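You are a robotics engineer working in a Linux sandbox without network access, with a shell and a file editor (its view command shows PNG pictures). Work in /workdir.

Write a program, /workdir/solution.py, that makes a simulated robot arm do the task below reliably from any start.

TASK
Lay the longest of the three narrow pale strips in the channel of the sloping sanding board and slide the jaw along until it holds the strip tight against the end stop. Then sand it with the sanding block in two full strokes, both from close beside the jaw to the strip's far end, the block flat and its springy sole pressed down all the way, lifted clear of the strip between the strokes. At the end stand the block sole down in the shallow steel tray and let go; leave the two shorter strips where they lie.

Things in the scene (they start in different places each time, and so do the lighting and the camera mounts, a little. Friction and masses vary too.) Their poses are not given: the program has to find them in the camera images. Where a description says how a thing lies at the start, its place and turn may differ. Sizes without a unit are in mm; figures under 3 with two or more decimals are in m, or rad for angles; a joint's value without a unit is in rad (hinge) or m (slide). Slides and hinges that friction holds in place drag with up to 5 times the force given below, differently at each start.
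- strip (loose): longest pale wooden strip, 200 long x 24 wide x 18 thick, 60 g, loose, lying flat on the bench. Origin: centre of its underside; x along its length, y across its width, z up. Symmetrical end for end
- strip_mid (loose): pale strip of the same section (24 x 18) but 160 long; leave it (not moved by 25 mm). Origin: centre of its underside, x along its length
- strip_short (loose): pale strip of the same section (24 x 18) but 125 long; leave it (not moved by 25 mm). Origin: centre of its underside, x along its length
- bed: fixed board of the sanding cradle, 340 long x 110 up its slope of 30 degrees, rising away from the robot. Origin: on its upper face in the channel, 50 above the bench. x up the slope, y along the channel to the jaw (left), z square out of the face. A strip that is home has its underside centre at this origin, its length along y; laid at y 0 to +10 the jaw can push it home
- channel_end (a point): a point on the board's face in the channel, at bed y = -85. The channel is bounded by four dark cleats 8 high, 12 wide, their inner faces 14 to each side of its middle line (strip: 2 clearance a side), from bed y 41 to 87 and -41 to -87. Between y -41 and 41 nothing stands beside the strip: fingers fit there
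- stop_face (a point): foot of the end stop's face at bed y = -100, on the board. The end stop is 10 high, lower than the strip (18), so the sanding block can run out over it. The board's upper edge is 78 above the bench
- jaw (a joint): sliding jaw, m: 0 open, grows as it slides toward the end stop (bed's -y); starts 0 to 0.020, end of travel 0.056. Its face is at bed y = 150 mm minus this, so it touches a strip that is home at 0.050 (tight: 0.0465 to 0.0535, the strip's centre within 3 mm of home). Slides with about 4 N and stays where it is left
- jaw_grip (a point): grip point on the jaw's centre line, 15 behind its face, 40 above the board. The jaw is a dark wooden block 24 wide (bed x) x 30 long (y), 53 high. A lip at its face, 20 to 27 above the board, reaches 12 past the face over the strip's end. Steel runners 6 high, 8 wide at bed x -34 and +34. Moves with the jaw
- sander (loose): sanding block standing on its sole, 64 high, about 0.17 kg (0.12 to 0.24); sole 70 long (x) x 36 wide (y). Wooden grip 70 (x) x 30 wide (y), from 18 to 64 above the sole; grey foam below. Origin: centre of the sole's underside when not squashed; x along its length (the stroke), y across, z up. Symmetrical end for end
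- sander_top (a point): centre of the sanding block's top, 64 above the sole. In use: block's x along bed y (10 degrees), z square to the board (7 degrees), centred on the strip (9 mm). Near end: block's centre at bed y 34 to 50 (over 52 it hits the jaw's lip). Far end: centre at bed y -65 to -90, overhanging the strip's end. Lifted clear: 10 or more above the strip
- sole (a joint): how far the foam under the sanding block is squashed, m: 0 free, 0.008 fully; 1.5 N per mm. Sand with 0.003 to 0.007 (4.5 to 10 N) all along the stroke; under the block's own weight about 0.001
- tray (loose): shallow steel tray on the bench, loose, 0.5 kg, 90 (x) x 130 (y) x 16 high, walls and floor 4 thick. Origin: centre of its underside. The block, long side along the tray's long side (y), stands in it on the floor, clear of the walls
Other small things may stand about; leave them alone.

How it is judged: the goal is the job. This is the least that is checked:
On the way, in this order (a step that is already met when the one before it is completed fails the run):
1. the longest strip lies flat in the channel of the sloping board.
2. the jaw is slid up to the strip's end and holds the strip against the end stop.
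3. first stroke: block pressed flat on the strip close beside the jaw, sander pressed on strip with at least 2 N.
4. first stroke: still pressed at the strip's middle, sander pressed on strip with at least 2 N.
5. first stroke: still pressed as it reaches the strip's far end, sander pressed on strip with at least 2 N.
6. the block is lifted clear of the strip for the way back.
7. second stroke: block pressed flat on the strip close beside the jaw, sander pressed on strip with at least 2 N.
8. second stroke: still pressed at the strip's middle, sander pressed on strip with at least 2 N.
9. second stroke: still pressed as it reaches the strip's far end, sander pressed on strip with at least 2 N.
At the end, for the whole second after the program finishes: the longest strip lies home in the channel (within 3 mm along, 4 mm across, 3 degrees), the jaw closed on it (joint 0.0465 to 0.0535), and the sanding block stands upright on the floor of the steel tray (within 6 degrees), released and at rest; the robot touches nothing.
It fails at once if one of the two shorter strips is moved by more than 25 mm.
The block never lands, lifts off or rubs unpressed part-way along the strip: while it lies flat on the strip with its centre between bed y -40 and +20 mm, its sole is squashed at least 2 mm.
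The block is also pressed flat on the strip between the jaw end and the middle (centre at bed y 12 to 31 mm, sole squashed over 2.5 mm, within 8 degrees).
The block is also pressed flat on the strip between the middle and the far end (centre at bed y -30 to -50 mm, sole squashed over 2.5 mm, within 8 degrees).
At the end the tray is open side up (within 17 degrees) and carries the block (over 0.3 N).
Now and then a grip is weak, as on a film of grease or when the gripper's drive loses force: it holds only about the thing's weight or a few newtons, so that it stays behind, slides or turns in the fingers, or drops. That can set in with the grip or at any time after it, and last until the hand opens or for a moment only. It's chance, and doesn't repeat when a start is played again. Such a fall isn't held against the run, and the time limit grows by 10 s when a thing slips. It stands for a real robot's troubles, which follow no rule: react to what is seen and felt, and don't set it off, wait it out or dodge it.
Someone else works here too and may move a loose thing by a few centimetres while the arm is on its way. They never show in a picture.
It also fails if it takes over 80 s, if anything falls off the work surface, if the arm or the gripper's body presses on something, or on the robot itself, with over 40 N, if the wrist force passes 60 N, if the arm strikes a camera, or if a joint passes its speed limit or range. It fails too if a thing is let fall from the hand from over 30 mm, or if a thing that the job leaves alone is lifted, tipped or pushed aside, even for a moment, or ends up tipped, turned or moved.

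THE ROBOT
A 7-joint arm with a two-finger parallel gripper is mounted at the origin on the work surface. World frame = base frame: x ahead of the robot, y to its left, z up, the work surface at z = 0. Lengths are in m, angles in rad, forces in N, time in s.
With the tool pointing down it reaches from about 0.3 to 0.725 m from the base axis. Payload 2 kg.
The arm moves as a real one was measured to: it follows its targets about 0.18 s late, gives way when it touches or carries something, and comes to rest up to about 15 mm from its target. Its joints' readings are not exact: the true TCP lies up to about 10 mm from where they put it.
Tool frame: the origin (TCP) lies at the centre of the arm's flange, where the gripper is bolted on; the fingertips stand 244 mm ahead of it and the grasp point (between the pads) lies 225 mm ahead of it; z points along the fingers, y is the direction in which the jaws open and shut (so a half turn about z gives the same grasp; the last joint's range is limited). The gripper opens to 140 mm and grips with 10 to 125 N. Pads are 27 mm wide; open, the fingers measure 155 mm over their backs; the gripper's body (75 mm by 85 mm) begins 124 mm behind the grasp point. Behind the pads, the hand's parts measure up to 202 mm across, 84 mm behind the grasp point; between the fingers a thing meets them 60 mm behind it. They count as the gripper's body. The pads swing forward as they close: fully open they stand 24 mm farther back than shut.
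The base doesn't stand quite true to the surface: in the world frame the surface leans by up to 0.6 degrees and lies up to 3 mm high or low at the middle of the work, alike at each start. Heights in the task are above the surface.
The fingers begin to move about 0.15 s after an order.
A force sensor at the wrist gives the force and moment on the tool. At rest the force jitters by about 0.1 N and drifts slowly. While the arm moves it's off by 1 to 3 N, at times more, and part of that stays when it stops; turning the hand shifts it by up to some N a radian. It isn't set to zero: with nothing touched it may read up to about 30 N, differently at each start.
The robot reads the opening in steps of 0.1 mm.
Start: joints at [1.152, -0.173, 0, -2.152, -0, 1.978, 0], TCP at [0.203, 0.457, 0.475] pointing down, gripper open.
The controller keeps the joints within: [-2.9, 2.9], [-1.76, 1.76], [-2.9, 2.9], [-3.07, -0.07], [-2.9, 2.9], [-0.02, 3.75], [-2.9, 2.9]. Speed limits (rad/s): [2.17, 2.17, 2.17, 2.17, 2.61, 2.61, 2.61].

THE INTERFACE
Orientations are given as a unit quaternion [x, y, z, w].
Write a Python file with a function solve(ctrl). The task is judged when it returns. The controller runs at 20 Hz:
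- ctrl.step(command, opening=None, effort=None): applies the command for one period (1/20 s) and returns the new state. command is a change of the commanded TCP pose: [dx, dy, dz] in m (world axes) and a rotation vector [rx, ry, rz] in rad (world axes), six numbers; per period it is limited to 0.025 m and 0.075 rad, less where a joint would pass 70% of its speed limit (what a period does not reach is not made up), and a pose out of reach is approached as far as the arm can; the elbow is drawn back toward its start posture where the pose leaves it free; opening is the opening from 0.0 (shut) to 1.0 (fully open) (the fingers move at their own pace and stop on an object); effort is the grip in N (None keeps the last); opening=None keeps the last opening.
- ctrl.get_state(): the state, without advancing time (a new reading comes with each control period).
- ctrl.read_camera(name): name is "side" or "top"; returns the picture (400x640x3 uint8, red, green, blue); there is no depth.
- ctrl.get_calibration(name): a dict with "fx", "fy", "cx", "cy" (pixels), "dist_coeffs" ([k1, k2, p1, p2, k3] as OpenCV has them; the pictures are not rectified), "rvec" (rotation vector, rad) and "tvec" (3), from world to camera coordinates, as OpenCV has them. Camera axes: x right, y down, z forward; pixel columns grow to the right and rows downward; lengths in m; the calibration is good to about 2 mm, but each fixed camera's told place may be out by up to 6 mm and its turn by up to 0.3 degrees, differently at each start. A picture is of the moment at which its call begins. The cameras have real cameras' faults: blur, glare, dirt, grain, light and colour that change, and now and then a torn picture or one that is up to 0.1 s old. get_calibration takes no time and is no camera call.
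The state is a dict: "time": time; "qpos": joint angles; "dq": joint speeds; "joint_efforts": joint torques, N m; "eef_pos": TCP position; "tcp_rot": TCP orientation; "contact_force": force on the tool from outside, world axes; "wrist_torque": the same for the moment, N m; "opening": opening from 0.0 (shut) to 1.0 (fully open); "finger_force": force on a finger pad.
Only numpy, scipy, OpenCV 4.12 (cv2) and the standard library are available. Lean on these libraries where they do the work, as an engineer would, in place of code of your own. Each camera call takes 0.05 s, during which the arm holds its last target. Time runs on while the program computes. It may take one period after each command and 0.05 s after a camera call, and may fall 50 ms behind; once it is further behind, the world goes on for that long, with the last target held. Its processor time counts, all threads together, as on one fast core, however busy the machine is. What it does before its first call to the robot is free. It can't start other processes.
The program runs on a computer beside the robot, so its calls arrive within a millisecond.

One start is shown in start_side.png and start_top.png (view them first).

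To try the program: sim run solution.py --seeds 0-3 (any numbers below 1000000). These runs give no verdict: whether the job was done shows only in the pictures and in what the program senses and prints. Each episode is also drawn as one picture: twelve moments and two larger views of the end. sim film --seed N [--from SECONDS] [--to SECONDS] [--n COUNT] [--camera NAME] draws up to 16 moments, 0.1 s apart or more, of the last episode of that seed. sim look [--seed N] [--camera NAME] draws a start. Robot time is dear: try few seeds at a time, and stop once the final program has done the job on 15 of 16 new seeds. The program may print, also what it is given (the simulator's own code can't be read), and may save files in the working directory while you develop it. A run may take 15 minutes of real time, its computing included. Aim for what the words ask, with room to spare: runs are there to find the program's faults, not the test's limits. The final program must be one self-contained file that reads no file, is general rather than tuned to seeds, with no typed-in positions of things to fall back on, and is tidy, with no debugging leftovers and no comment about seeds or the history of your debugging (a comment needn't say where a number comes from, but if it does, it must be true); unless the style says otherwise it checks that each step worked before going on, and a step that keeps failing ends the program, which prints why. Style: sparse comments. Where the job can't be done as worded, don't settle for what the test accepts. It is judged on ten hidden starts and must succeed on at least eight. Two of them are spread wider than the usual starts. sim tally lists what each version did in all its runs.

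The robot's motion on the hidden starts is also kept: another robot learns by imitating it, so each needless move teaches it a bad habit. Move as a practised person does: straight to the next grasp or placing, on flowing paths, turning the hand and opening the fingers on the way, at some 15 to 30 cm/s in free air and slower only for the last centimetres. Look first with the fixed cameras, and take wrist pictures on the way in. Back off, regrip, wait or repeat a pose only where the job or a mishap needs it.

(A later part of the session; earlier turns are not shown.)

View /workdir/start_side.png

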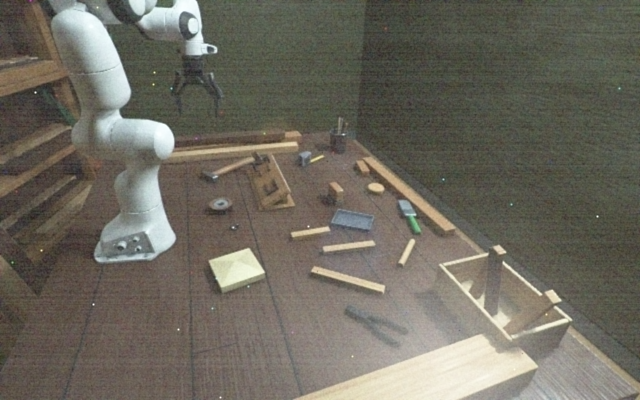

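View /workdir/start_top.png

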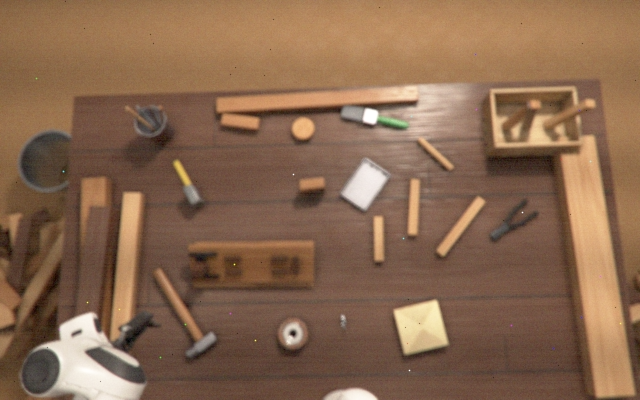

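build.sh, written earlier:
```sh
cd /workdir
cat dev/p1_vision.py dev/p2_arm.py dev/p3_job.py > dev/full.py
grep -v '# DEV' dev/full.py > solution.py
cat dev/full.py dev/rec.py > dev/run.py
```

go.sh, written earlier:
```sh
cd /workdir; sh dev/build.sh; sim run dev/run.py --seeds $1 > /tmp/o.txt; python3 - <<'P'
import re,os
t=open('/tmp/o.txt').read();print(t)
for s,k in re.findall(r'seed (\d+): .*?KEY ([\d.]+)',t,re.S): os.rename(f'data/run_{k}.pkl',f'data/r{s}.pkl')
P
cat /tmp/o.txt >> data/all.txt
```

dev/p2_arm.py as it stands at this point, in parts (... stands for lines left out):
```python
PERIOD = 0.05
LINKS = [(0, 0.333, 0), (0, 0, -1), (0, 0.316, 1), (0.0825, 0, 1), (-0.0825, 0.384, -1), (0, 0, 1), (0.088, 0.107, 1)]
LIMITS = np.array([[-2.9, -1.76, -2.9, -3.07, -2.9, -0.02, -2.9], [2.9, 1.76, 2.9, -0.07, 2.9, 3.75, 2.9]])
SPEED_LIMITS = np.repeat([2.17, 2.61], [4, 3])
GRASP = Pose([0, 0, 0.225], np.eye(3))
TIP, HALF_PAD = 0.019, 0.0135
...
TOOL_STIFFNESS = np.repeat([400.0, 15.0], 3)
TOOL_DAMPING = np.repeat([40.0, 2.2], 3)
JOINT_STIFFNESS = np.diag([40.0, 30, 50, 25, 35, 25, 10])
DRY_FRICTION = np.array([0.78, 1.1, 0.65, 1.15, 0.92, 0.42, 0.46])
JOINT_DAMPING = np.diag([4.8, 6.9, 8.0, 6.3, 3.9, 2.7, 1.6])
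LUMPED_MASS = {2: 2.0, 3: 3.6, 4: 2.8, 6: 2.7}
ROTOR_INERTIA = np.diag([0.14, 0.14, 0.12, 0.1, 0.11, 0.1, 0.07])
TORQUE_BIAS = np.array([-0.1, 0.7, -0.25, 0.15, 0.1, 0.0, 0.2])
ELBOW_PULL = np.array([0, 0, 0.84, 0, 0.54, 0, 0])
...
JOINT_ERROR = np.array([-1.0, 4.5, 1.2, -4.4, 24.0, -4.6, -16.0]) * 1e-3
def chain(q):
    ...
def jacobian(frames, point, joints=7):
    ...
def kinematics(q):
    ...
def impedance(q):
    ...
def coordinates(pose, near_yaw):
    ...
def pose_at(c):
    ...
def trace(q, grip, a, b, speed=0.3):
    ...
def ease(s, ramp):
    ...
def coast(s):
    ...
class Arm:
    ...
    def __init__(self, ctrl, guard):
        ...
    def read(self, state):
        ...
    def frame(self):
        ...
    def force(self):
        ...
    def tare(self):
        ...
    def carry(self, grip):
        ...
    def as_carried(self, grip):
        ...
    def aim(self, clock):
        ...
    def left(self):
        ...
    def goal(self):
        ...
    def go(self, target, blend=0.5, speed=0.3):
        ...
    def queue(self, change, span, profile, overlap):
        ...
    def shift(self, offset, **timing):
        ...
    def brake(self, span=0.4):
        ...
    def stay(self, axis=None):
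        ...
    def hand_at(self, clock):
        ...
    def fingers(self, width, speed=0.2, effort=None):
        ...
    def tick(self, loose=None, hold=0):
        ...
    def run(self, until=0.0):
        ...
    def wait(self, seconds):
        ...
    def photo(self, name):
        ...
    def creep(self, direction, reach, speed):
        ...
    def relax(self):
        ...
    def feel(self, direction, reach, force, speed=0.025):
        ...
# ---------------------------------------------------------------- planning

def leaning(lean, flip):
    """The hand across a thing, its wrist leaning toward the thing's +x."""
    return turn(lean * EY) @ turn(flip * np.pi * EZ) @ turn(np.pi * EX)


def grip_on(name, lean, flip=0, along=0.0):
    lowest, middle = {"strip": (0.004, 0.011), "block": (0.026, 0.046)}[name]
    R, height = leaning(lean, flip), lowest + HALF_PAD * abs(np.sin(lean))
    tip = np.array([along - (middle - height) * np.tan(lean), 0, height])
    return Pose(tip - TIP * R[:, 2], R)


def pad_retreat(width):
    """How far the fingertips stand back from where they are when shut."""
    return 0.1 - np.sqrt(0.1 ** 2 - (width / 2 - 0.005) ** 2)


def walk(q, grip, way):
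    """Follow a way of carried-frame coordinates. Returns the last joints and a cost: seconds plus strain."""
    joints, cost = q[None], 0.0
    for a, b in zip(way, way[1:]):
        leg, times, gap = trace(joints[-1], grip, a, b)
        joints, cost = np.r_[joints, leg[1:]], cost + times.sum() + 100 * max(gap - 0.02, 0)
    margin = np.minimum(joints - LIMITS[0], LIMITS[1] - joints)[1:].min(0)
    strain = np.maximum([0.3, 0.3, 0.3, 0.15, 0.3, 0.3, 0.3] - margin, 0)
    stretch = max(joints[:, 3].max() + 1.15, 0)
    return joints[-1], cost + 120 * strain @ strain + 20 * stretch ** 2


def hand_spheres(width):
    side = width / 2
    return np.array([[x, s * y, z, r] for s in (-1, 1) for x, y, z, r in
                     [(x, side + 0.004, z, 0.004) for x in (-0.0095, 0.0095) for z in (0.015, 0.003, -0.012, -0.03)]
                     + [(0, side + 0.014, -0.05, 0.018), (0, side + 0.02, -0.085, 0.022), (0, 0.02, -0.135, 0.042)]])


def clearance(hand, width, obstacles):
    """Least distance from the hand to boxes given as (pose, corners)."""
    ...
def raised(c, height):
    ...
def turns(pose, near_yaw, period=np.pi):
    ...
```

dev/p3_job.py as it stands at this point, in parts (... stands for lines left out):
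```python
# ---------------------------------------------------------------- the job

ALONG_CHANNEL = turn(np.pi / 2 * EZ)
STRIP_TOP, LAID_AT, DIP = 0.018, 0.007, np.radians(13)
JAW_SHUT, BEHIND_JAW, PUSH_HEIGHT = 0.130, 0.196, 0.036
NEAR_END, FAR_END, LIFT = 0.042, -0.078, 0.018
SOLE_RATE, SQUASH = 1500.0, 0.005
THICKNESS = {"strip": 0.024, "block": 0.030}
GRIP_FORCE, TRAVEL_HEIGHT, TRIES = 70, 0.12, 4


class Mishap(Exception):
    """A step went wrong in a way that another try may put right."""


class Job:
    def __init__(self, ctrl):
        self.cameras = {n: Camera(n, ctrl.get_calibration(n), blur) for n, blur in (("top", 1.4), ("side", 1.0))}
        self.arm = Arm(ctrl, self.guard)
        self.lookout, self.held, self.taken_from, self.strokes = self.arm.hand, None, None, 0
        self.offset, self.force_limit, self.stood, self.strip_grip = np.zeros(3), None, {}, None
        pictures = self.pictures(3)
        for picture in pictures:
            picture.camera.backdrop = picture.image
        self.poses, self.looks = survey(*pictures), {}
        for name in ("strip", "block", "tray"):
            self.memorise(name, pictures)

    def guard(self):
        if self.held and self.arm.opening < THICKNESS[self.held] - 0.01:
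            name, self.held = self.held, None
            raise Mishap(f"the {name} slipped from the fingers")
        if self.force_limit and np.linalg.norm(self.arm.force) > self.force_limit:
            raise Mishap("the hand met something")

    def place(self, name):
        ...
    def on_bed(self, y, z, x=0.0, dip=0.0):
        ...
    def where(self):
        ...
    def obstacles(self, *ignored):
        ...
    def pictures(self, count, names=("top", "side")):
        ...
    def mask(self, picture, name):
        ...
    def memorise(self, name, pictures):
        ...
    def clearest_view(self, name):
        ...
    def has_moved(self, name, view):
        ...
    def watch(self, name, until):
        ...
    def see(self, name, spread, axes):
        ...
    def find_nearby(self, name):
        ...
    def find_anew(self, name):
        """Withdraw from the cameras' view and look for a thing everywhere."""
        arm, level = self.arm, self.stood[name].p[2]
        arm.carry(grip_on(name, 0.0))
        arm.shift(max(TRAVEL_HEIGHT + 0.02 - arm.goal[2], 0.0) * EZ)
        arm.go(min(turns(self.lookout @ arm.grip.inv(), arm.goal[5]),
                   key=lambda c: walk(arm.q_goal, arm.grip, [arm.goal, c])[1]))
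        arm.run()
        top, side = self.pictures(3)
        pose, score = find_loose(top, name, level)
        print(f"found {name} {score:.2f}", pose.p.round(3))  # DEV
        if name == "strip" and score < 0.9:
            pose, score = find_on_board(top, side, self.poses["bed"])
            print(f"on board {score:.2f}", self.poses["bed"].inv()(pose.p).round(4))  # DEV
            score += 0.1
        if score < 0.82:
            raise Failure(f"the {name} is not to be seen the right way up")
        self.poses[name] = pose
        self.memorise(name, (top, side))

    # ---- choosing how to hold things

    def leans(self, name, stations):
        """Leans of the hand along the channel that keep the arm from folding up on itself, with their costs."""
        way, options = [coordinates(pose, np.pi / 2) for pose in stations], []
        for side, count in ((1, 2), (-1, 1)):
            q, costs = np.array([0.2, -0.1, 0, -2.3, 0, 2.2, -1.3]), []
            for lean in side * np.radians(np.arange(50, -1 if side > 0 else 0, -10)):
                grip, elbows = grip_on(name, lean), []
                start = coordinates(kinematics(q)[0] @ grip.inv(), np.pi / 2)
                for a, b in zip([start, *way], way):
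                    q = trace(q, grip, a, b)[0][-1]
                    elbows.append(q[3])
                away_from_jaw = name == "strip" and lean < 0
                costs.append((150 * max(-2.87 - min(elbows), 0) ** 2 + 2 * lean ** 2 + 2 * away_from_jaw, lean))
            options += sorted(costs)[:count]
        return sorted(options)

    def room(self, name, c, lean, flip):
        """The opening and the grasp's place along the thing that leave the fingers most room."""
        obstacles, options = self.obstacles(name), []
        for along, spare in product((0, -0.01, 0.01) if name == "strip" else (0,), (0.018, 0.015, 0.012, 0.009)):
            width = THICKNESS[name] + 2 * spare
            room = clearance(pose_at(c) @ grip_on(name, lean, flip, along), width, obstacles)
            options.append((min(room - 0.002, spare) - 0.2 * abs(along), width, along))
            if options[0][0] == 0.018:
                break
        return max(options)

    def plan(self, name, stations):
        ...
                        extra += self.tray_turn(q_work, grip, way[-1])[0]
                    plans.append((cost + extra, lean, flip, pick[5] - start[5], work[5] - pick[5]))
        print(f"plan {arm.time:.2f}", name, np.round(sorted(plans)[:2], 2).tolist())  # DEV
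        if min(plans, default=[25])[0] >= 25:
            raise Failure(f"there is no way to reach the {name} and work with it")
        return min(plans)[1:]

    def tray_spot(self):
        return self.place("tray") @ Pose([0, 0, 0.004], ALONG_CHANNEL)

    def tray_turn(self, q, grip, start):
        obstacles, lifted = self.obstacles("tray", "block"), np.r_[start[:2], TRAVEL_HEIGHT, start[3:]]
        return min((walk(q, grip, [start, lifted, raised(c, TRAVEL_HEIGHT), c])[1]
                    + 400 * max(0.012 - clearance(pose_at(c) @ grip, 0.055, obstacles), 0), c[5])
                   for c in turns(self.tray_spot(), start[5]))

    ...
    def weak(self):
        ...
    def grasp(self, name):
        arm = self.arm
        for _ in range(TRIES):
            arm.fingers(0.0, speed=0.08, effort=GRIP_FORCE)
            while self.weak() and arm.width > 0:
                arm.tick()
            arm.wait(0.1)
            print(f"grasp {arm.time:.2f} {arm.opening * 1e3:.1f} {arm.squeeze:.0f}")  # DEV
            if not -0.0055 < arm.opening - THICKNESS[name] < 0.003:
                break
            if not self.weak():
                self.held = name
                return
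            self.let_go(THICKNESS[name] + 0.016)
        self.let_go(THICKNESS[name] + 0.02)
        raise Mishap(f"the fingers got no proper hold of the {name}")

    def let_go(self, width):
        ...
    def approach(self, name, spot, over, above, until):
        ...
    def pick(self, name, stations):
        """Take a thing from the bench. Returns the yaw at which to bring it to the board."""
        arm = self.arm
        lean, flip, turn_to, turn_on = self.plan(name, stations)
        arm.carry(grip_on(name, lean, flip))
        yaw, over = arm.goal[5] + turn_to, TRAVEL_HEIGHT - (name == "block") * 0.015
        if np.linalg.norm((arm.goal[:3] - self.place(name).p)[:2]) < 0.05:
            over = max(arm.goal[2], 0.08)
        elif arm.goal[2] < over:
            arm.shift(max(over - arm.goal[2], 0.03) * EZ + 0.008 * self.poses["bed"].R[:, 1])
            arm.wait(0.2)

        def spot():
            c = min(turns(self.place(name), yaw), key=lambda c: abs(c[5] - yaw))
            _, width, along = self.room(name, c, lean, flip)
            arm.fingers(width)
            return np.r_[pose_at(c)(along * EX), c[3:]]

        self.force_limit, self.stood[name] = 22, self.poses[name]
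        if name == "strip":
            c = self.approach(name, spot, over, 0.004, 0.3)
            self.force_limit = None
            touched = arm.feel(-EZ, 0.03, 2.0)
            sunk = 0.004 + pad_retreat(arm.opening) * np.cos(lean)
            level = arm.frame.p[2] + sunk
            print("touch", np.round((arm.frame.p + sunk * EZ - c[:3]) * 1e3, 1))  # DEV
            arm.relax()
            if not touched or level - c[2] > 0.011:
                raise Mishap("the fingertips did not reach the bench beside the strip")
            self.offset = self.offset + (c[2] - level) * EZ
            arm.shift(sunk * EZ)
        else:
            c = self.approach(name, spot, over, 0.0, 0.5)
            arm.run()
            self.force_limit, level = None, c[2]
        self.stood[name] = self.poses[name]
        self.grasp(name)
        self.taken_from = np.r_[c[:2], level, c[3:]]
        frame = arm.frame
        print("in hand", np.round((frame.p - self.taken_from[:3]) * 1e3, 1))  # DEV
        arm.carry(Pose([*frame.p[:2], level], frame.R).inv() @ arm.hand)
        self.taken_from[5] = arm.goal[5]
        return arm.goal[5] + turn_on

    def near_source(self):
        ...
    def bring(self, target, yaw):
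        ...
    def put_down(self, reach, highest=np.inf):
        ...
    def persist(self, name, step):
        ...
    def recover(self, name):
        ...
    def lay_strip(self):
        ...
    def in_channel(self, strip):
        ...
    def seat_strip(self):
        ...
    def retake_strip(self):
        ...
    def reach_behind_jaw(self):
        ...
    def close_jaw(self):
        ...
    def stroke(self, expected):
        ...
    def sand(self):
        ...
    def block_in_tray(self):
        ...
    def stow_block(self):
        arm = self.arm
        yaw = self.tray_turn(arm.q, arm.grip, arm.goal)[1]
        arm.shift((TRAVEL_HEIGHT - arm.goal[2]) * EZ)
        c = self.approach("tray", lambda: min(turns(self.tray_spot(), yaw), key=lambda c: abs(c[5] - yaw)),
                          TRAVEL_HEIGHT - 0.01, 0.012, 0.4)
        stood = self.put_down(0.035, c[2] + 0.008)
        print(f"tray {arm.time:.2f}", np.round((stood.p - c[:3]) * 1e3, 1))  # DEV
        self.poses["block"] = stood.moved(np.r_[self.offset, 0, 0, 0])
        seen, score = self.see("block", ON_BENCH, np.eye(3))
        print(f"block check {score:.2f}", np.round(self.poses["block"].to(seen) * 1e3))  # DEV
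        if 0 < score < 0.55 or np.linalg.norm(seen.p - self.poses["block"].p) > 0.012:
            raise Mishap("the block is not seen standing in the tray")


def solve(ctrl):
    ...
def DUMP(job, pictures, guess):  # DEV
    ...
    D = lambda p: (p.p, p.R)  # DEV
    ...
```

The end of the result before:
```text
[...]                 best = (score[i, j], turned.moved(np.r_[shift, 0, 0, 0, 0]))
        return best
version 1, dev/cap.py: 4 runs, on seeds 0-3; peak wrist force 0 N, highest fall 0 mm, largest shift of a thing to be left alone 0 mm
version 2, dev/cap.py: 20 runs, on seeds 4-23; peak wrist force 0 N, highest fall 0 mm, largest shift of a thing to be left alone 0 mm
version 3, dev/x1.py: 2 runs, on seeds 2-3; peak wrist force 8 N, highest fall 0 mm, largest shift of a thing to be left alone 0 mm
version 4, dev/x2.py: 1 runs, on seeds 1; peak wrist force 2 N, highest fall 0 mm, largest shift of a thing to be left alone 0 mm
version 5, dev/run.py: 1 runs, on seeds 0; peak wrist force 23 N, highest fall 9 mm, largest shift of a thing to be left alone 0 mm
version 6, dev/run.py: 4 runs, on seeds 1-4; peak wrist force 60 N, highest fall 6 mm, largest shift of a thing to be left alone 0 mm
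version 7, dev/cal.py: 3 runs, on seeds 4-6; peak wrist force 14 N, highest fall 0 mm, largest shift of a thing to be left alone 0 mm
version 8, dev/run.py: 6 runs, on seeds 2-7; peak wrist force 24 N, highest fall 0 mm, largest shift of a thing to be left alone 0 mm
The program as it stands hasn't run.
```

```bash
cd /workdir && time sh dev/go.sh 8-11
```

```text
seed 8: ran (44.56 s, 0.91 s of it while the program computed)
  peaks (forces smoothed over 0.04 s; joint_speed as a share of its limit): {'wrist_N': 26.68, 'joint_speed': 0.61}; upsets: ['strip was moved 16 mm at 3.6 s']
  printed:
    KEY 1.3720
    plan 0.30 strip [[5.29, 0.17, 0.0, -1.31, 1.8], [5.47, 0.35, 0.0, -1.31, 1.8]]
      look 3.75 strip side 0.45 -> 0.97 [ 9.2 12.7  0. ]
    touch [ 0.4  0.  -1.2]
    grasp 6.90 19.8 70
    in hand [ 0.3 -0.1  0.7]
    7.7 s: the grip on the strip is weak
    nearby side 0.95 [-1. -6.  0.  0.  0.  0.]
    plan 11.35 strip [[2.81, 0.17, 0.0, 0.0, 1.8], [3.11, 0.35, 0.0, 0.0, 1.8]]
    touch [ 0.4 -0.6 -0.1]
    grasp 13.97 19.8 70
    in hand [0.4 0.  0.6]
    strip down 18.47 [-1.4  7.8  1.9]
    wall 19.82 True [1.6 6.3 2.1] [-2.  -0.8 12. ]
    check 21.77 0.97
      at [-1.1  2.5  0.1] [-0.1 -0.2]
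    jaw end 23.92 y 134.4 push 20.6 drag 12.1
    plan 24.07 block [[7.82, 0.87, 0.0, 1.59, -1.7], [9.1, -0.87, 1.0, 1.59, -4.84]]
    grasp 28.06 28.4 68
    in hand [-0.1  0.9  0.4]
    stroke 34.06 surface 19.1 19.4
    stroke 38.41 surface 18.8 19.1
    tray 43.06 [-0.1 -0.5 -1.3]
    block check 0.93 [ -1.  -2.  -0.  -0.  -0. -40.]
seed 9: ran (18.43 s, 0.68 s of it while the program computed)
  peaks (forces smoothed over 0.04 s; joint_speed as a share of its limit): {'wrist_N': 24.49, 'joint_speed': 0.47}; upsets: ['strip was moved 22 mm at 3.9 s']
  printed:
    KEY 1.3493
    plan 0.30 strip [[5.7, 0.0, 1.0, -1.58, -1.08], [5.76, 0.17, 1.0, -1.58, -1.08]]
      look 4.03 strip side 0.20 -> 0.95 [-18.2 -11.3   0. ]
    touch [ 0.3  0.1 -0. ]
    grasp 7.13 20.0 70
    in hand [0.4 0.1 0.6]
    strip down 11.38 [-3.7  6.1  2.8]
    wall 12.58 True [-1.1  7.4  2.9] [-1.7 -0.6 15.6]
    check 14.58 0.72
      at [-1.4  7.2  1. ] [-0.2 -0.3]
    jaw end 16.88 y 126.7 push 20.3 drag 12.3
    plan 17.03 block [[42.44, 0.52, 1.0, 1.53, -1.54], [56.95, 0.52, 1.0, 1.53, 4.74]]
    Stopped: there is no way to reach the block and work with it
seed 10: ran (35.68 s, 0.83 s of it while the program computed)
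  peaks (forces smoothed over 0.04 s; joint_speed as a share of its limit): {'wrist_N': 23.65, 'joint_speed': 0.58}
  printed:
    KEY 1.3554
    plan 0.30 strip [[4.45, 0.0, 1.0, -2.23, -0.57], [4.45, 0.0, 0.0, 0.91, -0.57]]
    touch [ 0.6 -0.7 -2.3]
    grasp 6.04 20.0 70
    in hand [ 0.4 -0.1  0.5]
    strip down 9.64 [-1.3  7.1  4.6]
    wall 10.89 True [2.  6.2 2.2] [-1.9 -0.1 12.2]
    check 12.89 0.96
      at [-0.9  2.8  1.5] [ 0.2 -0.5]
    jaw end 15.19 y 126.9 push 19.9 drag 12.1
    plan 15.34 block [[6.16, 0.17, 0.0, 1.36, 1.79], [6.42, 0.35, 0.0, 1.37, 1.79]]
    grasp 19.18 27.9 69
    in hand [-0.1  1.3  0. ]
    stroke 25.13 surface 18.6 18.9
    stroke 29.48 surface 18.1 18.5
    tray 34.18 [ 0.5  0.7 -2.4]
    block check 0.93 [  3.   5.  -0.  -0.  -0. -27.]
seed 11: ran (37.32 s, 0.97 s of it while the program computed)
  peaks (forces smoothed over 0.04 s; joint_speed as a share of its limit): {'wrist_N': 21.23, 'joint_speed': 0.59}
  printed:
    KEY 1.3827
    plan 0.30 strip [[5.65, 0.17, 0.0, 0.99, -0.7], [5.66, 0.0, 1.0, -2.15, -0.7]]
    touch [-0.1  0.9 -3.9]
    grasp 6.74 19.9 70
    in hand [0.2 0.2 0.3]
    strip down 10.89 [-0.7  7.5  5.9]
    wall 12.24 True [5.5 6.3 2.5] [-1.6 -0.2 10.1]
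    check 14.19 0.95
      at [0.1 2.2 2.2] [-0.2  0.9]
    jaw end 16.39 y 131.1 push 17.9 drag 11.8
    plan 16.54 block [[6.8, 0.52, 0.0, 0.39, -0.45], [7.2, 0.35, 0.0, 0.41, -0.45]]
    grasp 20.62 27.9 69
    in hand [-0.5  0.3 -0.7]
    stroke 26.12 surface 21.3 21.2
    stroke 30.47 surface 20.8 20.6
    tray 35.82 [ 0.7  0.5 -0.7]
    block check 0.93 [ 4.  2. -0.  0.  0.  9.]
seed 8 drawn, picture: /workdir/pics/film_45_8.png
seed 9 drawn, picture: /workdir/pics/film_45_9.png
seed 10 drawn, picture: /workdir/pics/film_45_10.png
seed 11 drawn, picture: /workdir/pics/film_45_11.png
4 run


real	1m0.063s
user	0m0.046s
sys	0m0.020s
```

View /workdir/pics/film_45_9.png

```bash
cd /workdir && cat dev/replay.py dev/t7.py dev/show.py dev/fake.py
```

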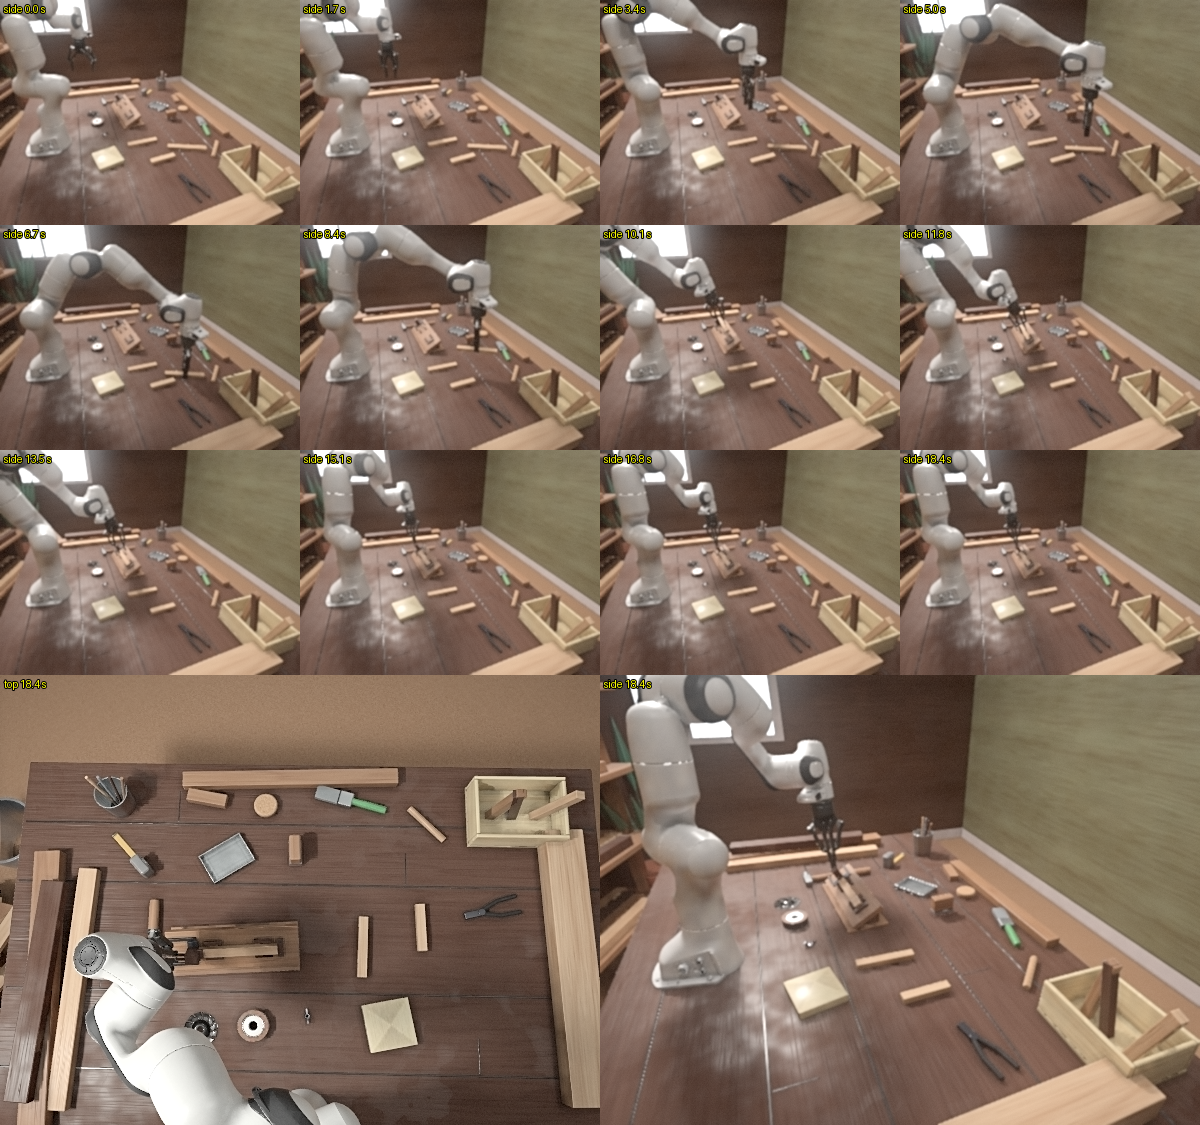

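```text
import sys,pickle;sys.path.insert(0,'dev')
from show import load
import numpy as np,cv2
class Replay:
    def __init__(s,seed): s.cal,s.L=load(seed);s.i=0
    def nxt(s,k):
        l=s.L[s.i];s.i+=1;assert l[0]==k,(k,l[0],s.i);return l[1]
    def get_calibration(s,n):return s.cal[n]
    def get_state(s):return s.nxt('state')
    def read_camera(s,n):return s.nxt('cam')
    def step(s,*a):return s.nxt('step')
def overlay(pic,shape,poses,z=5,size=(110,80)):
    cam=pic.camera;lo=(cam.project(poses[0](shape.points)).mean(0)-np.array(size)/2).astype(int);w=np.s_[lo[1]:lo[1]+size[1],lo[0]:lo[0]+size[0]]
    im=cv2.resize(pic.image[w][...,::-1],None,fx=z,fy=z,interpolation=cv2.INTER_CUBIC).clip(0,255).astype(np.uint8)
    cv2.drawContours(im,cv2.findContours(cv2.resize(pic.hidden[w],None,fx=z,fy=z,interpolation=0),1,2)[0],-1,(255,80,0),1)
    for pose,c in zip(poses,[(0,255,0),(0,0,255)]):
        px=cam.project(pose(shape.points));eye=pose.inv()(cam.pose.p)
        for f,n,ce in zip(shape.faces,shape.normals,shape.centres):
            if n@(eye-ce)>0:cv2.polylines(im,[((px[f]-lo+.5)*z-.5).round().astype(np.int32)],True,c,1)
    return im
if __name__=='__main__':
    import full;f0=full.fit;ims=[]
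    def fit(p,sh,g,*a,**k):
        r=f0(p,sh,g,*a,**k)
        if k.get('backdrop'):ims.append(np.hstack([overlay(x,sh,[r[0]],8) for x in p]))
        return r
    full.fit=fit;full.solve(Replay(sys.argv[1]));cv2.imwrite('pics/b.png',np.vstack(ims))
import sys;sys.path.insert(0,'dev')
from t5 import *
from multiprocessing import Pool
def one(k):
    rng=np.random.default_rng(k);U=rng.uniform
    j=Job.__new__(Job);j.offset=np.zeros(3);c=Still('data/s000.pkl');j.arm=a=Arm(c,lambda:0)
    bed=Pose.flat(U(.39,.55),U(-.04,.27),U(-.18,.18))@Pose([0,0,.05],SLOPE)
    def beyond(m,lo):
        while 1:
            p=Pose.flat(U(.52,.74),U(-.1,.33),U(0,3.14));l=(Pose.flat(*bed.p[:2],bed.yaw).inv())(p.p)
            if np.hypot(*p.p[:2])<.735 and l[0]>m and lo(p):return p
    blk=beyond(.125,lambda p:1);tray=beyond(.15,lambda p:np.linalg.norm(p.p-blk.p)>.12) if bed.p[0]<.54 else Pose.flat(.7,-.1,1)
    while 1:
        st=Pose.flat(U(.36,.66),U(-.38,-.05),U(0,3.14))
        if np.hypot(*st.p[:2])<.72 and st.p[1]<bed.p[1]-.27:break
    far=Pose.flat(2,2,0);j.poses=dict(bed=bed,block=blk,tray=tray,strip=st,strip_mid=far,strip_short=far);r=[]
    for name,sts in(('strip',[j.on_bed(LAID_AT,.035,0,DIP),j.on_bed(LAID_AT,.003,0,DIP)]),('block',[j.on_bed(*s) for s in((NEAR_END,.036),(FAR_END,.018),(FAR_END,.036))])):
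        with contextlib.redirect_stdout(io.StringIO()) as o:
            t=time.process_time()
            try:lean,flip,t1,t2=j.plan(name,sts)
            except Failure:return k,None,o.getvalue(),bed.p,blk.p,blk.yaw,tray.p,tray.yaw
            t=time.process_time()-t
        cost=eval(o.getvalue().split(name)[1])[0][0];g=grip_on(name,lean,flip);s0=a.as_carried(g);pk=coordinates(j.place(name),s0[5]+t1);pk[5]=s0[5]+t1;w=[coordinates(p,pk[5]+t2) for p in sts]
        way=[s0,raised(pk,.12),pk,raised(pk,.12),np.r_[w[0][:2],.12,w[0][3:]],*w]
        if name=='strip':way.append(coordinates(j.on_bed(.14,.04,0,DIP),w[0][5]))
        else:
            q=walk(a.q,g,way)[0];y=j.tray_turn(q,g,w[-1])[1];tc=min(turns(j.tray_spot(),y),key=lambda c:abs(c[5]-y));way+=[np.r_[w[-1][:2],.12,w[-1][3:]],raised(tc,.11),tc]
        Q=[a.q]
        for x,y in zip(way,way[1:]):Q+=list(trace(Q[-1],g,x,y)[0])
        Q=np.array(Q);r+=[cost,np.degrees(lean),t*1e3,Q[:,3].min(),Q[:,3].max(),abs(Q[:,6]).max(),abs(Q[:,4]).max(),Q[:,5].max()]
        a.q=Q[-1];a.grip=g;a.base=way[-1];j.poses['strip']=far
    return k,r
if __name__=='__main__':
    np.set_printoptions(precision=2)
    with Pool(4) as p:R=p.map(one,range(240))
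    for r in R:
        if r[1] is None:print(r)
    A=np.array([r[1] for r in R if r[1]]);print('cost lean ms q4min q4max q7 q5 q6');print(np.percentile(A,[0,3,25,50,75,90,97,100],axis=0))
import sys,pickle;sys.path.insert(0,'dev')
from plot import *
def load(s):
    f=open(f'data/r{s}.pkl','rb');cal=pickle.load(f);L=[]
    try:
        while 1:L.append(pickle.load(f))
    except EOFError:return cal,L
if __name__=='__main__':
    cal,L=load(sys.argv[1]);a,b=map(float,sys.argv[2:4]) if len(sys.argv)>2 else (0,99)
    S=[l for l in L if l[0]=='step' and l[5] is not None and a<l[1]['time']<b];g=lambda k:np.array([l[1][k] for l in S]);X=np.array([l[5] for l in S]);t=g('time')
    sp=np.r_[0,np.linalg.norm(np.diff(X[:,:3],axis=0),axis=1)/np.diff(t)]
    plot(t,[('bed xyz mm',X[:,:3]*1e3,(-90,210)),('bed x,z',X[:,[0,2]]*1e3,(-10,40)),('speed',sp,(0,.45)),('F bed',X[:,3:6]),('err mm',X[:,6:9]*1e3,(-6,6)),('rot in bed deg',X[:,12:15]*57,(-4,4)),('q',g('qpos')),('open,ff',np.c_[g('opening')*140,g('finger_force')],(0,110))],'pics/a.png',H=215)
from dyn import *
X=np.load('data/arm.npy')
class Fake:
    def __init__(s,q=HOME,fs=1,seed=0,env=None):
        s.rng=np.random.default_rng(seed);s.q=np.array(q,float);s.qc=s.q.copy();s.v=np.zeros(7);s.t=0;s.hist=[s.qc]*10;s.cmd=kinematics(s.q,0)[0]
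        s.fr=X[16:23]*fs;s.env=env;s.W=np.zeros(6);s.op=1
    def get_state(s):
        h=kinematics(s.q,0)[0]
        return dict(time=s.t,qpos=s.q.copy(),dq=s.v.copy(),eef_pos=h.p,tcp_rot=Rot.from_matrix(h.R).as_quat(),contact_force=s.W[:3]+s.rng.normal(size=3)*.35,wrist_torque=np.zeros(3),opening=s.op,finger_force=0)
    def step(s,d,opening=None,effort=None):
        s.cmd=s.cmd.moved(np.asarray(d));q=s.qc;k=np.array([0,0,X[0],0,X[1],0,0])
        for it in range(2):
            h,J=kinematics(q,0);Ji=np.linalg.pinv(J);q=q+Ji@h.to(s.cmd)+(it==0)*(np.eye(7)-Ji@J)@(k*(HOME-q))
        J=kinematics(s.q,0)[1];Av=J[:3].T@J[:3];Aw=J[3:].T@J[3:];dt=.0125
        K=X[3]*Av+X[4]*Aw+np.diag(KQ);M=mass(s.q)+X[8]*np.eye(7);A=M/dt+X[5]*Av+X[6]*Aw+np.diag(X[9:16])
        for i in range(4):
            s.hist.append(s.qc+(q-s.qc)*(i+1)/4);u=(s.hist[-5]+s.hist[-6])/2
            b=M@s.v/dt+K@(u-s.q)+X[23:]-1
            if s.env:
                h,Jg=kinematics(s.q);s.W=s.env(h,Jg@s.v);b+=Jg.T@s.W
            v=s.v.copy()
            for it in range(5):
                for j in range(7):
                    r=b[j]-A[j]@v+A[j,j]*v[j];v[j]=(r-min(max(r,-s.fr[j]),s.fr[j]))/A[j,j]
            s.v=v;s.q=s.q+v*dt
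        s.qc=q;s.t+=.05
        return s.get_state()
```

```bash
cd /workdir && cat > dev/t8.py <<'E'
import sys;sys.path.insert(0,'dev')
from replay import *
import full
from full import *
np.set_printoptions(precision=2,suppress=True,linewidth=200)
J=[];i0=Job.__init__
def spy(s,c):J.append(s);i0(s,c)
Job.__init__=spy
full.DUMP=lambda *a:0
try: full.solve(Replay(sys.argv[1]))
except Exception as e: print(e)
j=J[0];arm=j.arm
for n,p in j.poses.items():print(n,p.p,p.yaw)
print(arm.q)
stations=[j.on_bed(*s) for s in ((NEAR_END,.036),(FAR_END,.018),(FAR_END,.036))]
print(j.leans('block',stations))
for lean in np.radians([-50,-40,-30,-20,0,10,20,30,40,50]):
  for flip in (0,1):
    grip=grip_on('block',lean,flip);start=arm.as_carried(grip)
    for pick in turns(j.place('block'),start[5]):
        if abs(arm.q[6]-(pick[5]-start[5]))>5:continue
        q,cost=walk(arm.q,grip,[start,raised(pick,TRAVEL_HEIGHT),pick])
        if cost>60:continue
        for work in turns(stations[0],pick[5],2*np.pi):
            way=[coordinates(p,work[5]) for p in stations];over=[np.r_[c[:2],TRAVEL_HEIGHT,c[3:]] for c in (pick,work)]
            qw,e=walk(q,grip,[pick,*over,*way])
            if e>40:continue
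            t=j.tray_turn(qw,grip,way[-1])[0]
            print(round(np.degrees(lean)),flip,'%.1f %.1f'%(pick[5]-start[5],work[5]-pick[5]),'cost %.1f %.1f %.1f'%(cost,e,t),q,qw)
E
OPENBLAS_NUM_THREADS=1 python3 dev/t8.py 9 | tail -60
```

```text
plan 0.30 strip [[5.7, 0.0, 1.0, -1.58, -1.08], [5.76, 0.17, 1.0, -1.58, -1.08]]
  look 4.03 strip side 0.20 -> 0.95 [-18.2 -11.3   0. ]
touch [ 0.3  0.1 -0. ]
grasp 7.13 20.0 70
in hand [0.4 0.1 0.6]
strip down 11.38 [-3.7  6.1  2.8]
wall 12.58 True [-1.1  7.4  2.9] [-1.7 -0.6 15.6]
check 14.58 0.72
  at [-1.4  7.2  1. ] [-0.2 -0.3]
jaw end 16.88 y 126.7 push 20.3 drag 12.3
plan 17.03 block [[42.44, 0.52, 1.0, 1.53, -1.54], [56.95, 0.52, 1.0, 1.53, 4.74]]
Stopped: there is no way to reach the block and work with it
bed [0.42 0.17 0.05] 0.06708415328270018
strip [0.42 0.17 0.05] 1.6403549779813913
strip_mid [ 0.43 -0.15 -0.  ] -0.024242811989879348
strip_short [ 0.49 -0.3  -0.  ] 0.0320600535554839
tray [ 0.67  0.22 -0.  ] 0.5684014579417793
block [ 0.69  0.04 -0.  ] 0.03883589487139512
[ 0.58  0.02  0.17 -2.35 -0.23  2.35  2.41]
[(np.float64(0.5483113556160754), np.float64(0.5235987755982988)), (np.float64(0.9747757433174674), np.float64(0.6981317007977318)), (np.float64(2.059826528180743), np.float64(-0.8726646259971648))]
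-30 0 1.5 1.6 cost 2.4 17.3 5.8 [ 0.09  0.39 -0.03 -2.28  0.12  3.19 -0.09] [ 0.23 -0.6  -0.34 -3.05  1.05  2.66 -2.78]
-30 1 -1.6 1.6 cost 34.0 39.3 5.8 [ 0.1   0.39 -0.03 -2.28  0.16  3.19  3.02] [ 0.25 -0.61 -0.36 -3.05  1.04  2.67  0.37]
-20 0 1.5 1.6 cost 2.2 12.2 10.7 [ 0.13  0.4  -0.08 -2.12  0.08  2.87 -0.05] [ 0.47 -0.74 -0.5  -3.19  0.39  2.99 -2.11]
0 0 1.5 1.6 cost 2.2 11.7 9.8 [ 0.08  0.6  -0.04 -1.64  0.03  2.24 -0.01] [ 0.17 -0.67  0.02 -3.19 -0.41  3.03 -1.05]
0 1 1.5 -1.5 cost 2.2 12.6 10.2 [ 0.08  0.6  -0.04 -1.64  0.03  2.24 -0.01] [ 0.15 -0.68  0.12 -3.2  -0.19  3.04  1.95]
10 0 1.6 1.6 cost 2.2 7.2 5.7 [ 0.06  0.79 -0.01 -1.28  0.01  1.89  0.  ] [ 0.17 -0.65  0.17 -3.1  -0.73  2.85 -0.6 ]
10 1 -1.6 1.6 cost 31.7 39.2 5.6 [ 0.14  0.79 -0.13 -1.28  0.1   1.89  3.1 ] [ 0.19 -0.65  0.14 -3.1  -0.77  2.84  2.57]
10 1 1.5 -1.5 cost 2.2 10.4 6.0 [ 0.1   0.47 -0.06 -1.9   0.05  2.55 -0.02] [ 0.11 -0.67  0.27 -3.12 -0.59  2.88  2.45]
20 0 -1.6 4.7 cost 33.6 39.7 2.2 [ 0.15  0.4  -0.1  -2.12  0.11  2.86  3.07] [ 0.35 -0.54  0.17 -2.98 -0.91  2.57 -0.28]
20 0 4.7 -1.5 cost 36.5 36.0 2.4 [-0.01  0.4   0.05 -2.12 -0.07  2.87 -3.08] [ 0.24 -0.56  0.3  -2.99 -0.83  2.62 -0.34]
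20 1 1.5 -1.5 cost 2.2 25.7 3.0 [ 0.13  0.4  -0.08 -2.12  0.08  2.87 -0.05] [ 0.3  -0.55  0.23 -2.99 -0.88  2.59  2.84]
30 0 -1.6 4.7 cost 34.0 39.2 1.6 [ 0.1   0.39 -0.03 -2.28  0.16  3.19  3.02] [ 0.52 -0.37  0.17 -2.85 -0.96  2.3  -0.09]
30 0 4.7 -1.5 cost 42.7 35.1 1.6 [ 0.03  0.39 -0.   -2.28 -0.13  3.19 -3.02] [ 0.35 -0.39  0.34 -2.86 -0.9   2.35 -0.13]
30 1 1.5 -1.5 cost 2.4 39.5 9.7 [ 0.09  0.39 -0.03 -2.28  0.12  3.19 -0.09] [ 0.32 -0.4   0.37 -2.86 -0.88  2.36  3.  ]
```

```bash
cd /workdir && cp -r dev dev_bak1 && python3 - <<'E'
import re
p=open('dev/p2_arm.py').read()
old=p[p.index('def grip_on('):p.index('def walk(')]
new='''def pad_retreat(width):
    """How far the fingertips stand back from where they are when shut."""
    return 0.1 - np.sqrt(0.1 ** 2 - (width / 2 - 0.005) ** 2)


class Hold(namedtuple("Hold", "name endwise lean flip")):
    """A way to hold a thing: by its sides or its ends, the hand leaning in the plane of its pads."""

    @property
    def thickness(self):
        return LOOSE[self.name][2 if self.endwise else 3]

    def grip(self, along=0.0):
        lowest, middle = {"strip": (0.004, 0.011), "block": (0.026, 0.046)}[self.name]
        R, height = leaning(self.lean, self.flip), lowest + HALF_PAD * abs(np.sin(self.lean))
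        tip = np.array([along - (middle - height) * np.tan(self.lean), 0, height])
        hand = Pose(tip - (TIP - pad_retreat(self.thickness)) * R[:, 2], R)
        return Pose.flat(0, 0, -np.pi / 2 * self.endwise) @ hand


'''
p=p.replace(old,new)
open('dev/p2_arm.py','w').write(p)
p=open('dev/p3_job.py').read()
old=p[p.index('    def leans('):p.index('    def tray_spot(')]
new='''    def holds(self, name, stations):
        """Holds whose lean keeps the arm from folding up on itself over the board, with their costs."""
        way, options = [coordinates(pose, np.pi / 2) for pose in stations], []
        for endwise, degrees, count in LEANS[name]:
            q, costs = np.array([0.2, -0.1, 0, -2.3, 0, 2.2, -1.3]), []
            for lean in np.radians(degrees):
                hold = Hold(name, endwise, lean, 0)
                grip, elbows = hold.grip(), []
                start = coordinates(kinematics(q)[0] @ grip.inv(), np.pi / 2)
                for a, b in zip([start, *way], way):
                    q = trace(q, grip, a, b)[0][-1]
                    elbows.append(q[3])
                costs.append((150 * max(-2.87 - min(elbows), 0) ** 2 + 2 * lean ** 2 + 2 * (lean < 0), hold))
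            options += [(cost, hold._replace(flip=flip)) for cost, hold in sorted(costs)[:count] for flip in (0, 1)]
        return sorted(options)

    def room(self, hold, c):
        """The opening and the grasp's place along the thing that leave the fingers most room."""
        obstacles, options = self.obstacles(hold.name), []
        for along, spare in product((0, -0.01, 0.01) if hold.name == "strip" else (0,), (0.018, 0.015, 0.012, 0.009)):
            width = hold.thickness + 2 * spare
            room = clearance(pose_at(c) @ hold.grip(along), width, obstacles)
            options.append((min(room - 0.002, spare) - 0.2 * abs(along), width, along))
            if options[0][0] == 0.018:
                break
        return max(options)

    def plan(self, name, stations):
        """The cheapest way to take a thing, work with it on the board and, for the block, put it in the tray."""
        arm, best = self.arm, (COST_LIMIT,)
        for fold, hold in self.holds(name, stations):
            grip = hold.grip()
            start = arm.as_carried(grip)
            for pick in turns(self.place(name), start[5]):
                swing = pick[5] - start[5]
                if abs(arm.q[6] - swing) > 5.0 or fold + abs(swing) + 2 > best[0]:
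                    continue
                q, cost = walk(arm.q, grip, [start, raised(pick, TRAVEL_HEIGHT), pick])
                if cost + fold + 1 > best[0]:
                    continue
                cost += fold + 400 * max(0.012 - self.room(hold, pick)[0], 0)
                for work in turns(stations[0], pick[5], 2 * np.pi):
                    way = [coordinates(pose, work[5]) for pose in stations]
                    over = [np.r_[c[:2], TRAVEL_HEIGHT, c[3:]] for c in (pick, work)]
                    q_work, extra = walk(q, grip, [pick, *over, *way])
                    if name == "block" and cost + extra < best[0]:
                        extra += self.tray_turn(q_work, hold, grip, way[-1])[0]
                    best = min(best, (cost + extra, hold, swing, work[5] - pick[5]))
        print(f"plan {arm.time:.2f}", name, np.round(np.hstack([b[1:] if isinstance(b, Hold) else b for b in best]), 2).tolist())  # DEV
        if best[0] >= COST_LIMIT:
            raise Failure(f"there is no way to reach the {name} and work with it")
        return best[1:]

'''
p=p.replace(old,new)
p=p.replace('''THICKNESS = {"strip": 0.024, "block": 0.030}
GRIP_FORCE, TRAVEL_HEIGHT, TRIES = 70, 0.12, 4
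''','''GRIP_FORCE, TRAVEL_HEIGHT, TRIES, COST_LIMIT = 70, 0.12, 4, 25
# by the ends or not, leans in degrees, how many of them to plan with
LEANS = {"strip": [(False, (50, 40, 30, 20, 10, 0), 2), (False, (-50, -40, -30, -20, -10), 1)],
         "block": [(False, (50, 40, 30, 20, 10, 0), 2), (False, (-50, -40, -30, -20, -10), 1), (True, (25, 20, 15, 10, 5, 0), 3)]}
''')
p=p.replace('''    def tray_turn(self, q, grip, start):''','''    def tray_turn(self, q, hold, grip, start):''')
p=p.replace("clearance(pose_at(c) @ grip, 0.055, obstacles)","clearance(pose_at(c) @ grip, hold.thickness + 0.026, obstacles)")
p=p.replace("self.tray_turn(arm.q, arm.grip, arm.goal)","self.tray_turn(arm.q, self.hold, arm.grip, arm.goal)")
p=p.replace("THICKNESS[self.held]","self.hold.thickness").replace("THICKNESS[name]","self.hold.thickness")
p=p.replace("arm.carry(grip_on(name, 0.0))","arm.carry(Hold(name, False, 0.0, 0).grip())")
p=p.replace('''        lean, flip, turn_to, turn_on = self.plan(name, stations)
        arm.carry(grip_on(name, lean, flip))''','''        self.hold, turn_to, turn_on = self.plan(name, stations)
        arm.carry(self.hold.grip())''')
p=p.replace("self.room(name, c, lean, flip)","self.room(self.hold, c)")
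p=p.replace("pad_retreat(arm.opening) * np.cos(lean)","(pad_retreat(arm.opening) - pad_retreat(self.hold.thickness)) * np.cos(self.hold.lean)")
p=p.replace("self.offset, self.force_limit, self.stood, self.strip_grip = np.zeros(3), None, {}, None","self.offset, self.force_limit, self.stood, self.hold, self.strip_grip = np.zeros(3), None, {}, None, None")
open('dev/p3_job.py','w').write(p)
t=open('dev/t7.py').read()
t=t.replace("lean,flip,t1,t2=j.plan(name,sts)","hold,t1,t2=j.plan(name,sts);lean=hold.lean").replace("[0][0];g=grip_on(name,lean,flip)","[0];g=hold.grip()").replace("j.tray_turn(q,g,","j.tray_turn(q,hold,g,").replace("r+=[cost,","r+=[hold.endwise,cost,").replace("print('cost lean","print('end frac',A[:,9].mean(),'neg',(A[:,2]<0).mean(),(A[:,11]<0).mean());print('end cost lean")
t=t.replace("np.set_printoptions(precision=2)","np.set_printoptions(precision=2,suppress=True,linewidth=200)\n    if len(sys.argv)>1:LEANS['block']=[LEANS['block'][int(i)] for i in sys.argv[1]]")
open('dev/t7.py','w').write(t)
E
sh dev/build.sh; head -5 dev/t5.py; for k in 012 02 2; do echo == $k; OPENBLAS_NUM_THREADS=1 python3 dev/t7.py $k | cut -c1-220; done
```

```text
import sys,pickle,glob,time,io,contextlib;sys.path.insert(0,'dev')
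import full;from full import *
np.set_printoptions(precision=1,suppress=True,linewidth=200)
class Still:
    def __init__(s,f):s.d=pickle.load(open(f,'rb'));s.i=0
== 012
end frac 0.6208333333333333 neg 0.008333333333333333 0.029166666666666667
end cost lean ms q4min q4max q7 q5 q6
[[  0.     3.93 -30.    51.65  -3.01  -2.15   0.54   0.18   2.41   0.     5.14 -50.   159.84  -2.98  -2.03   0.57   0.09   2.38]
 [  0.     4.27   0.    58.17  -2.92  -2.15   0.72   0.21   2.62   0.     5.41   0.   189.15  -2.94  -1.86   0.9    0.19   2.48]
 [  0.     4.86   0.    72.53  -2.85  -2.15   1.28   0.3    2.79   0.     5.99   5.   281.02  -2.89  -1.45   1.37   0.35   2.72]
 [  0.     5.14   0.    82.2   -2.77  -2.05   1.68   0.38   2.85   1.     6.46  10.   338.41  -2.86  -1.29   2.03   0.52   2.86]
 [  0.     5.43   0.    91.42  -2.69  -1.82   2.35   0.45   2.89   1.     7.19  20.   391.79  -2.82  -1.19   2.48   1.     2.99]
 [  0.     5.75  10.    99.99  -2.62  -1.62   2.57   0.54   2.92   1.     8.1   25.   442.81  -2.74  -1.11   2.6    1.2    3.07]
 [  0.     6.26  20.   110.83  -2.55  -1.45   2.73   0.84   2.93   1.     9.28  40.   475.25  -2.68  -0.99   2.7    1.69   3.22]
 [  0.    15.22  30.   212.1   -2.49  -1.06   2.85   1.19   3.14   1.    10.59  50.   551.16  -2.59  -0.79   2.84   2.35   3.33]]
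== 02
end frac 0.6416666666666667 neg 0.008333333333333333 0.0
end cost lean ms q4min q4max q7 q5 q6
[[  0.     3.93 -30.    54.41  -3.01  -2.15   0.54   0.18   2.41   0.     5.14   0.   137.26  -2.99  -2.03   0.57   0.09   2.38]
 [  0.     4.27   0.    62.43  -2.92  -2.15   0.72   0.21   2.62   0.     5.41   0.   185.69  -2.94  -1.86   0.9    0.19   2.48]
 [  0.     4.86   0.    75.92  -2.85  -2.15   1.28   0.3    2.79   0.     5.99   5.   269.74  -2.89  -1.43   1.36   0.35   2.72]
 [  0.     5.14   0.    85.22  -2.77  -2.05   1.68   0.38   2.85   1.     6.46  10.   319.94  -2.85  -1.28   2.03   0.51   2.86]
 [  0.     5.43   0.    94.18  -2.69  -1.82   2.35   0.45   2.89   1.     7.19  20.   377.74  -2.81  -1.19   2.48   0.96   2.98]
 [  0.     5.75  10.    99.96  -2.62  -1.62   2.57   0.54   2.92   1.     8.2   25.   419.58  -2.74  -1.1    2.6    1.18   3.07]
 [  0.     6.26  20.   115.83  -2.55  -1.45   2.73   0.84   2.93   1.    10.01  40.   457.63  -2.68  -0.97   2.7    1.6    3.22]
 [  0.    15.22  30.   210.75  -2.49  -1.06   2.85   1.19   3.14   1.    11.85  50.   501.62  -2.59  -0.75   2.84   2.07   3.33]]
== 2
end frac 1.0 neg 0.008333333333333333 0.0
end cost lean ms q4min q4max q7 q5 q6
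[[  0.     3.93 -30.    52.17  -3.01  -2.15   0.54   0.18   2.41   1.     5.4    0.    93.85  -3.02  -2.03   0.59   0.11   2.46]
 [  0.     4.27   0.    62.44  -2.92  -2.15   0.72   0.21   2.62   1.     5.65   5.   117.16  -2.94  -1.8    0.88   0.2    2.49]
 [  0.     4.86   0.    76.82  -2.85  -2.15   1.28   0.3    2.79   1.     6.12   5.   163.46  -2.88  -1.37   1.33   0.33   2.75]
 [  0.     5.14   0.    86.22  -2.77  -2.05   1.68   0.38   2.85   1.     6.67  10.   211.29  -2.85  -1.25   2.12   0.43   2.89]
 [  0.     5.43   0.    94.22  -2.69  -1.82   2.35   0.45   2.89   1.     7.56  15.   259.5   -2.81  -1.13   2.51   0.58   2.97]
 [  0.     5.75  10.   102.55  -2.62  -1.62   2.57   0.54   2.92   1.     9.65  25.   291.35  -2.72  -1.05   2.63   0.73   3.06]
 [  0.     6.26  20.   116.51  -2.55  -1.45   2.73   0.84   2.93   1.    11.53  25.   321.7   -2.68  -0.91   2.75   1.01   3.07]
 [  0.    15.22  30.   199.32  -2.49  -1.06   2.85   1.19   3.14   1.    15.02  25.   362.45  -2.61  -0.75   2.84   1.44   3.2 ]]
```

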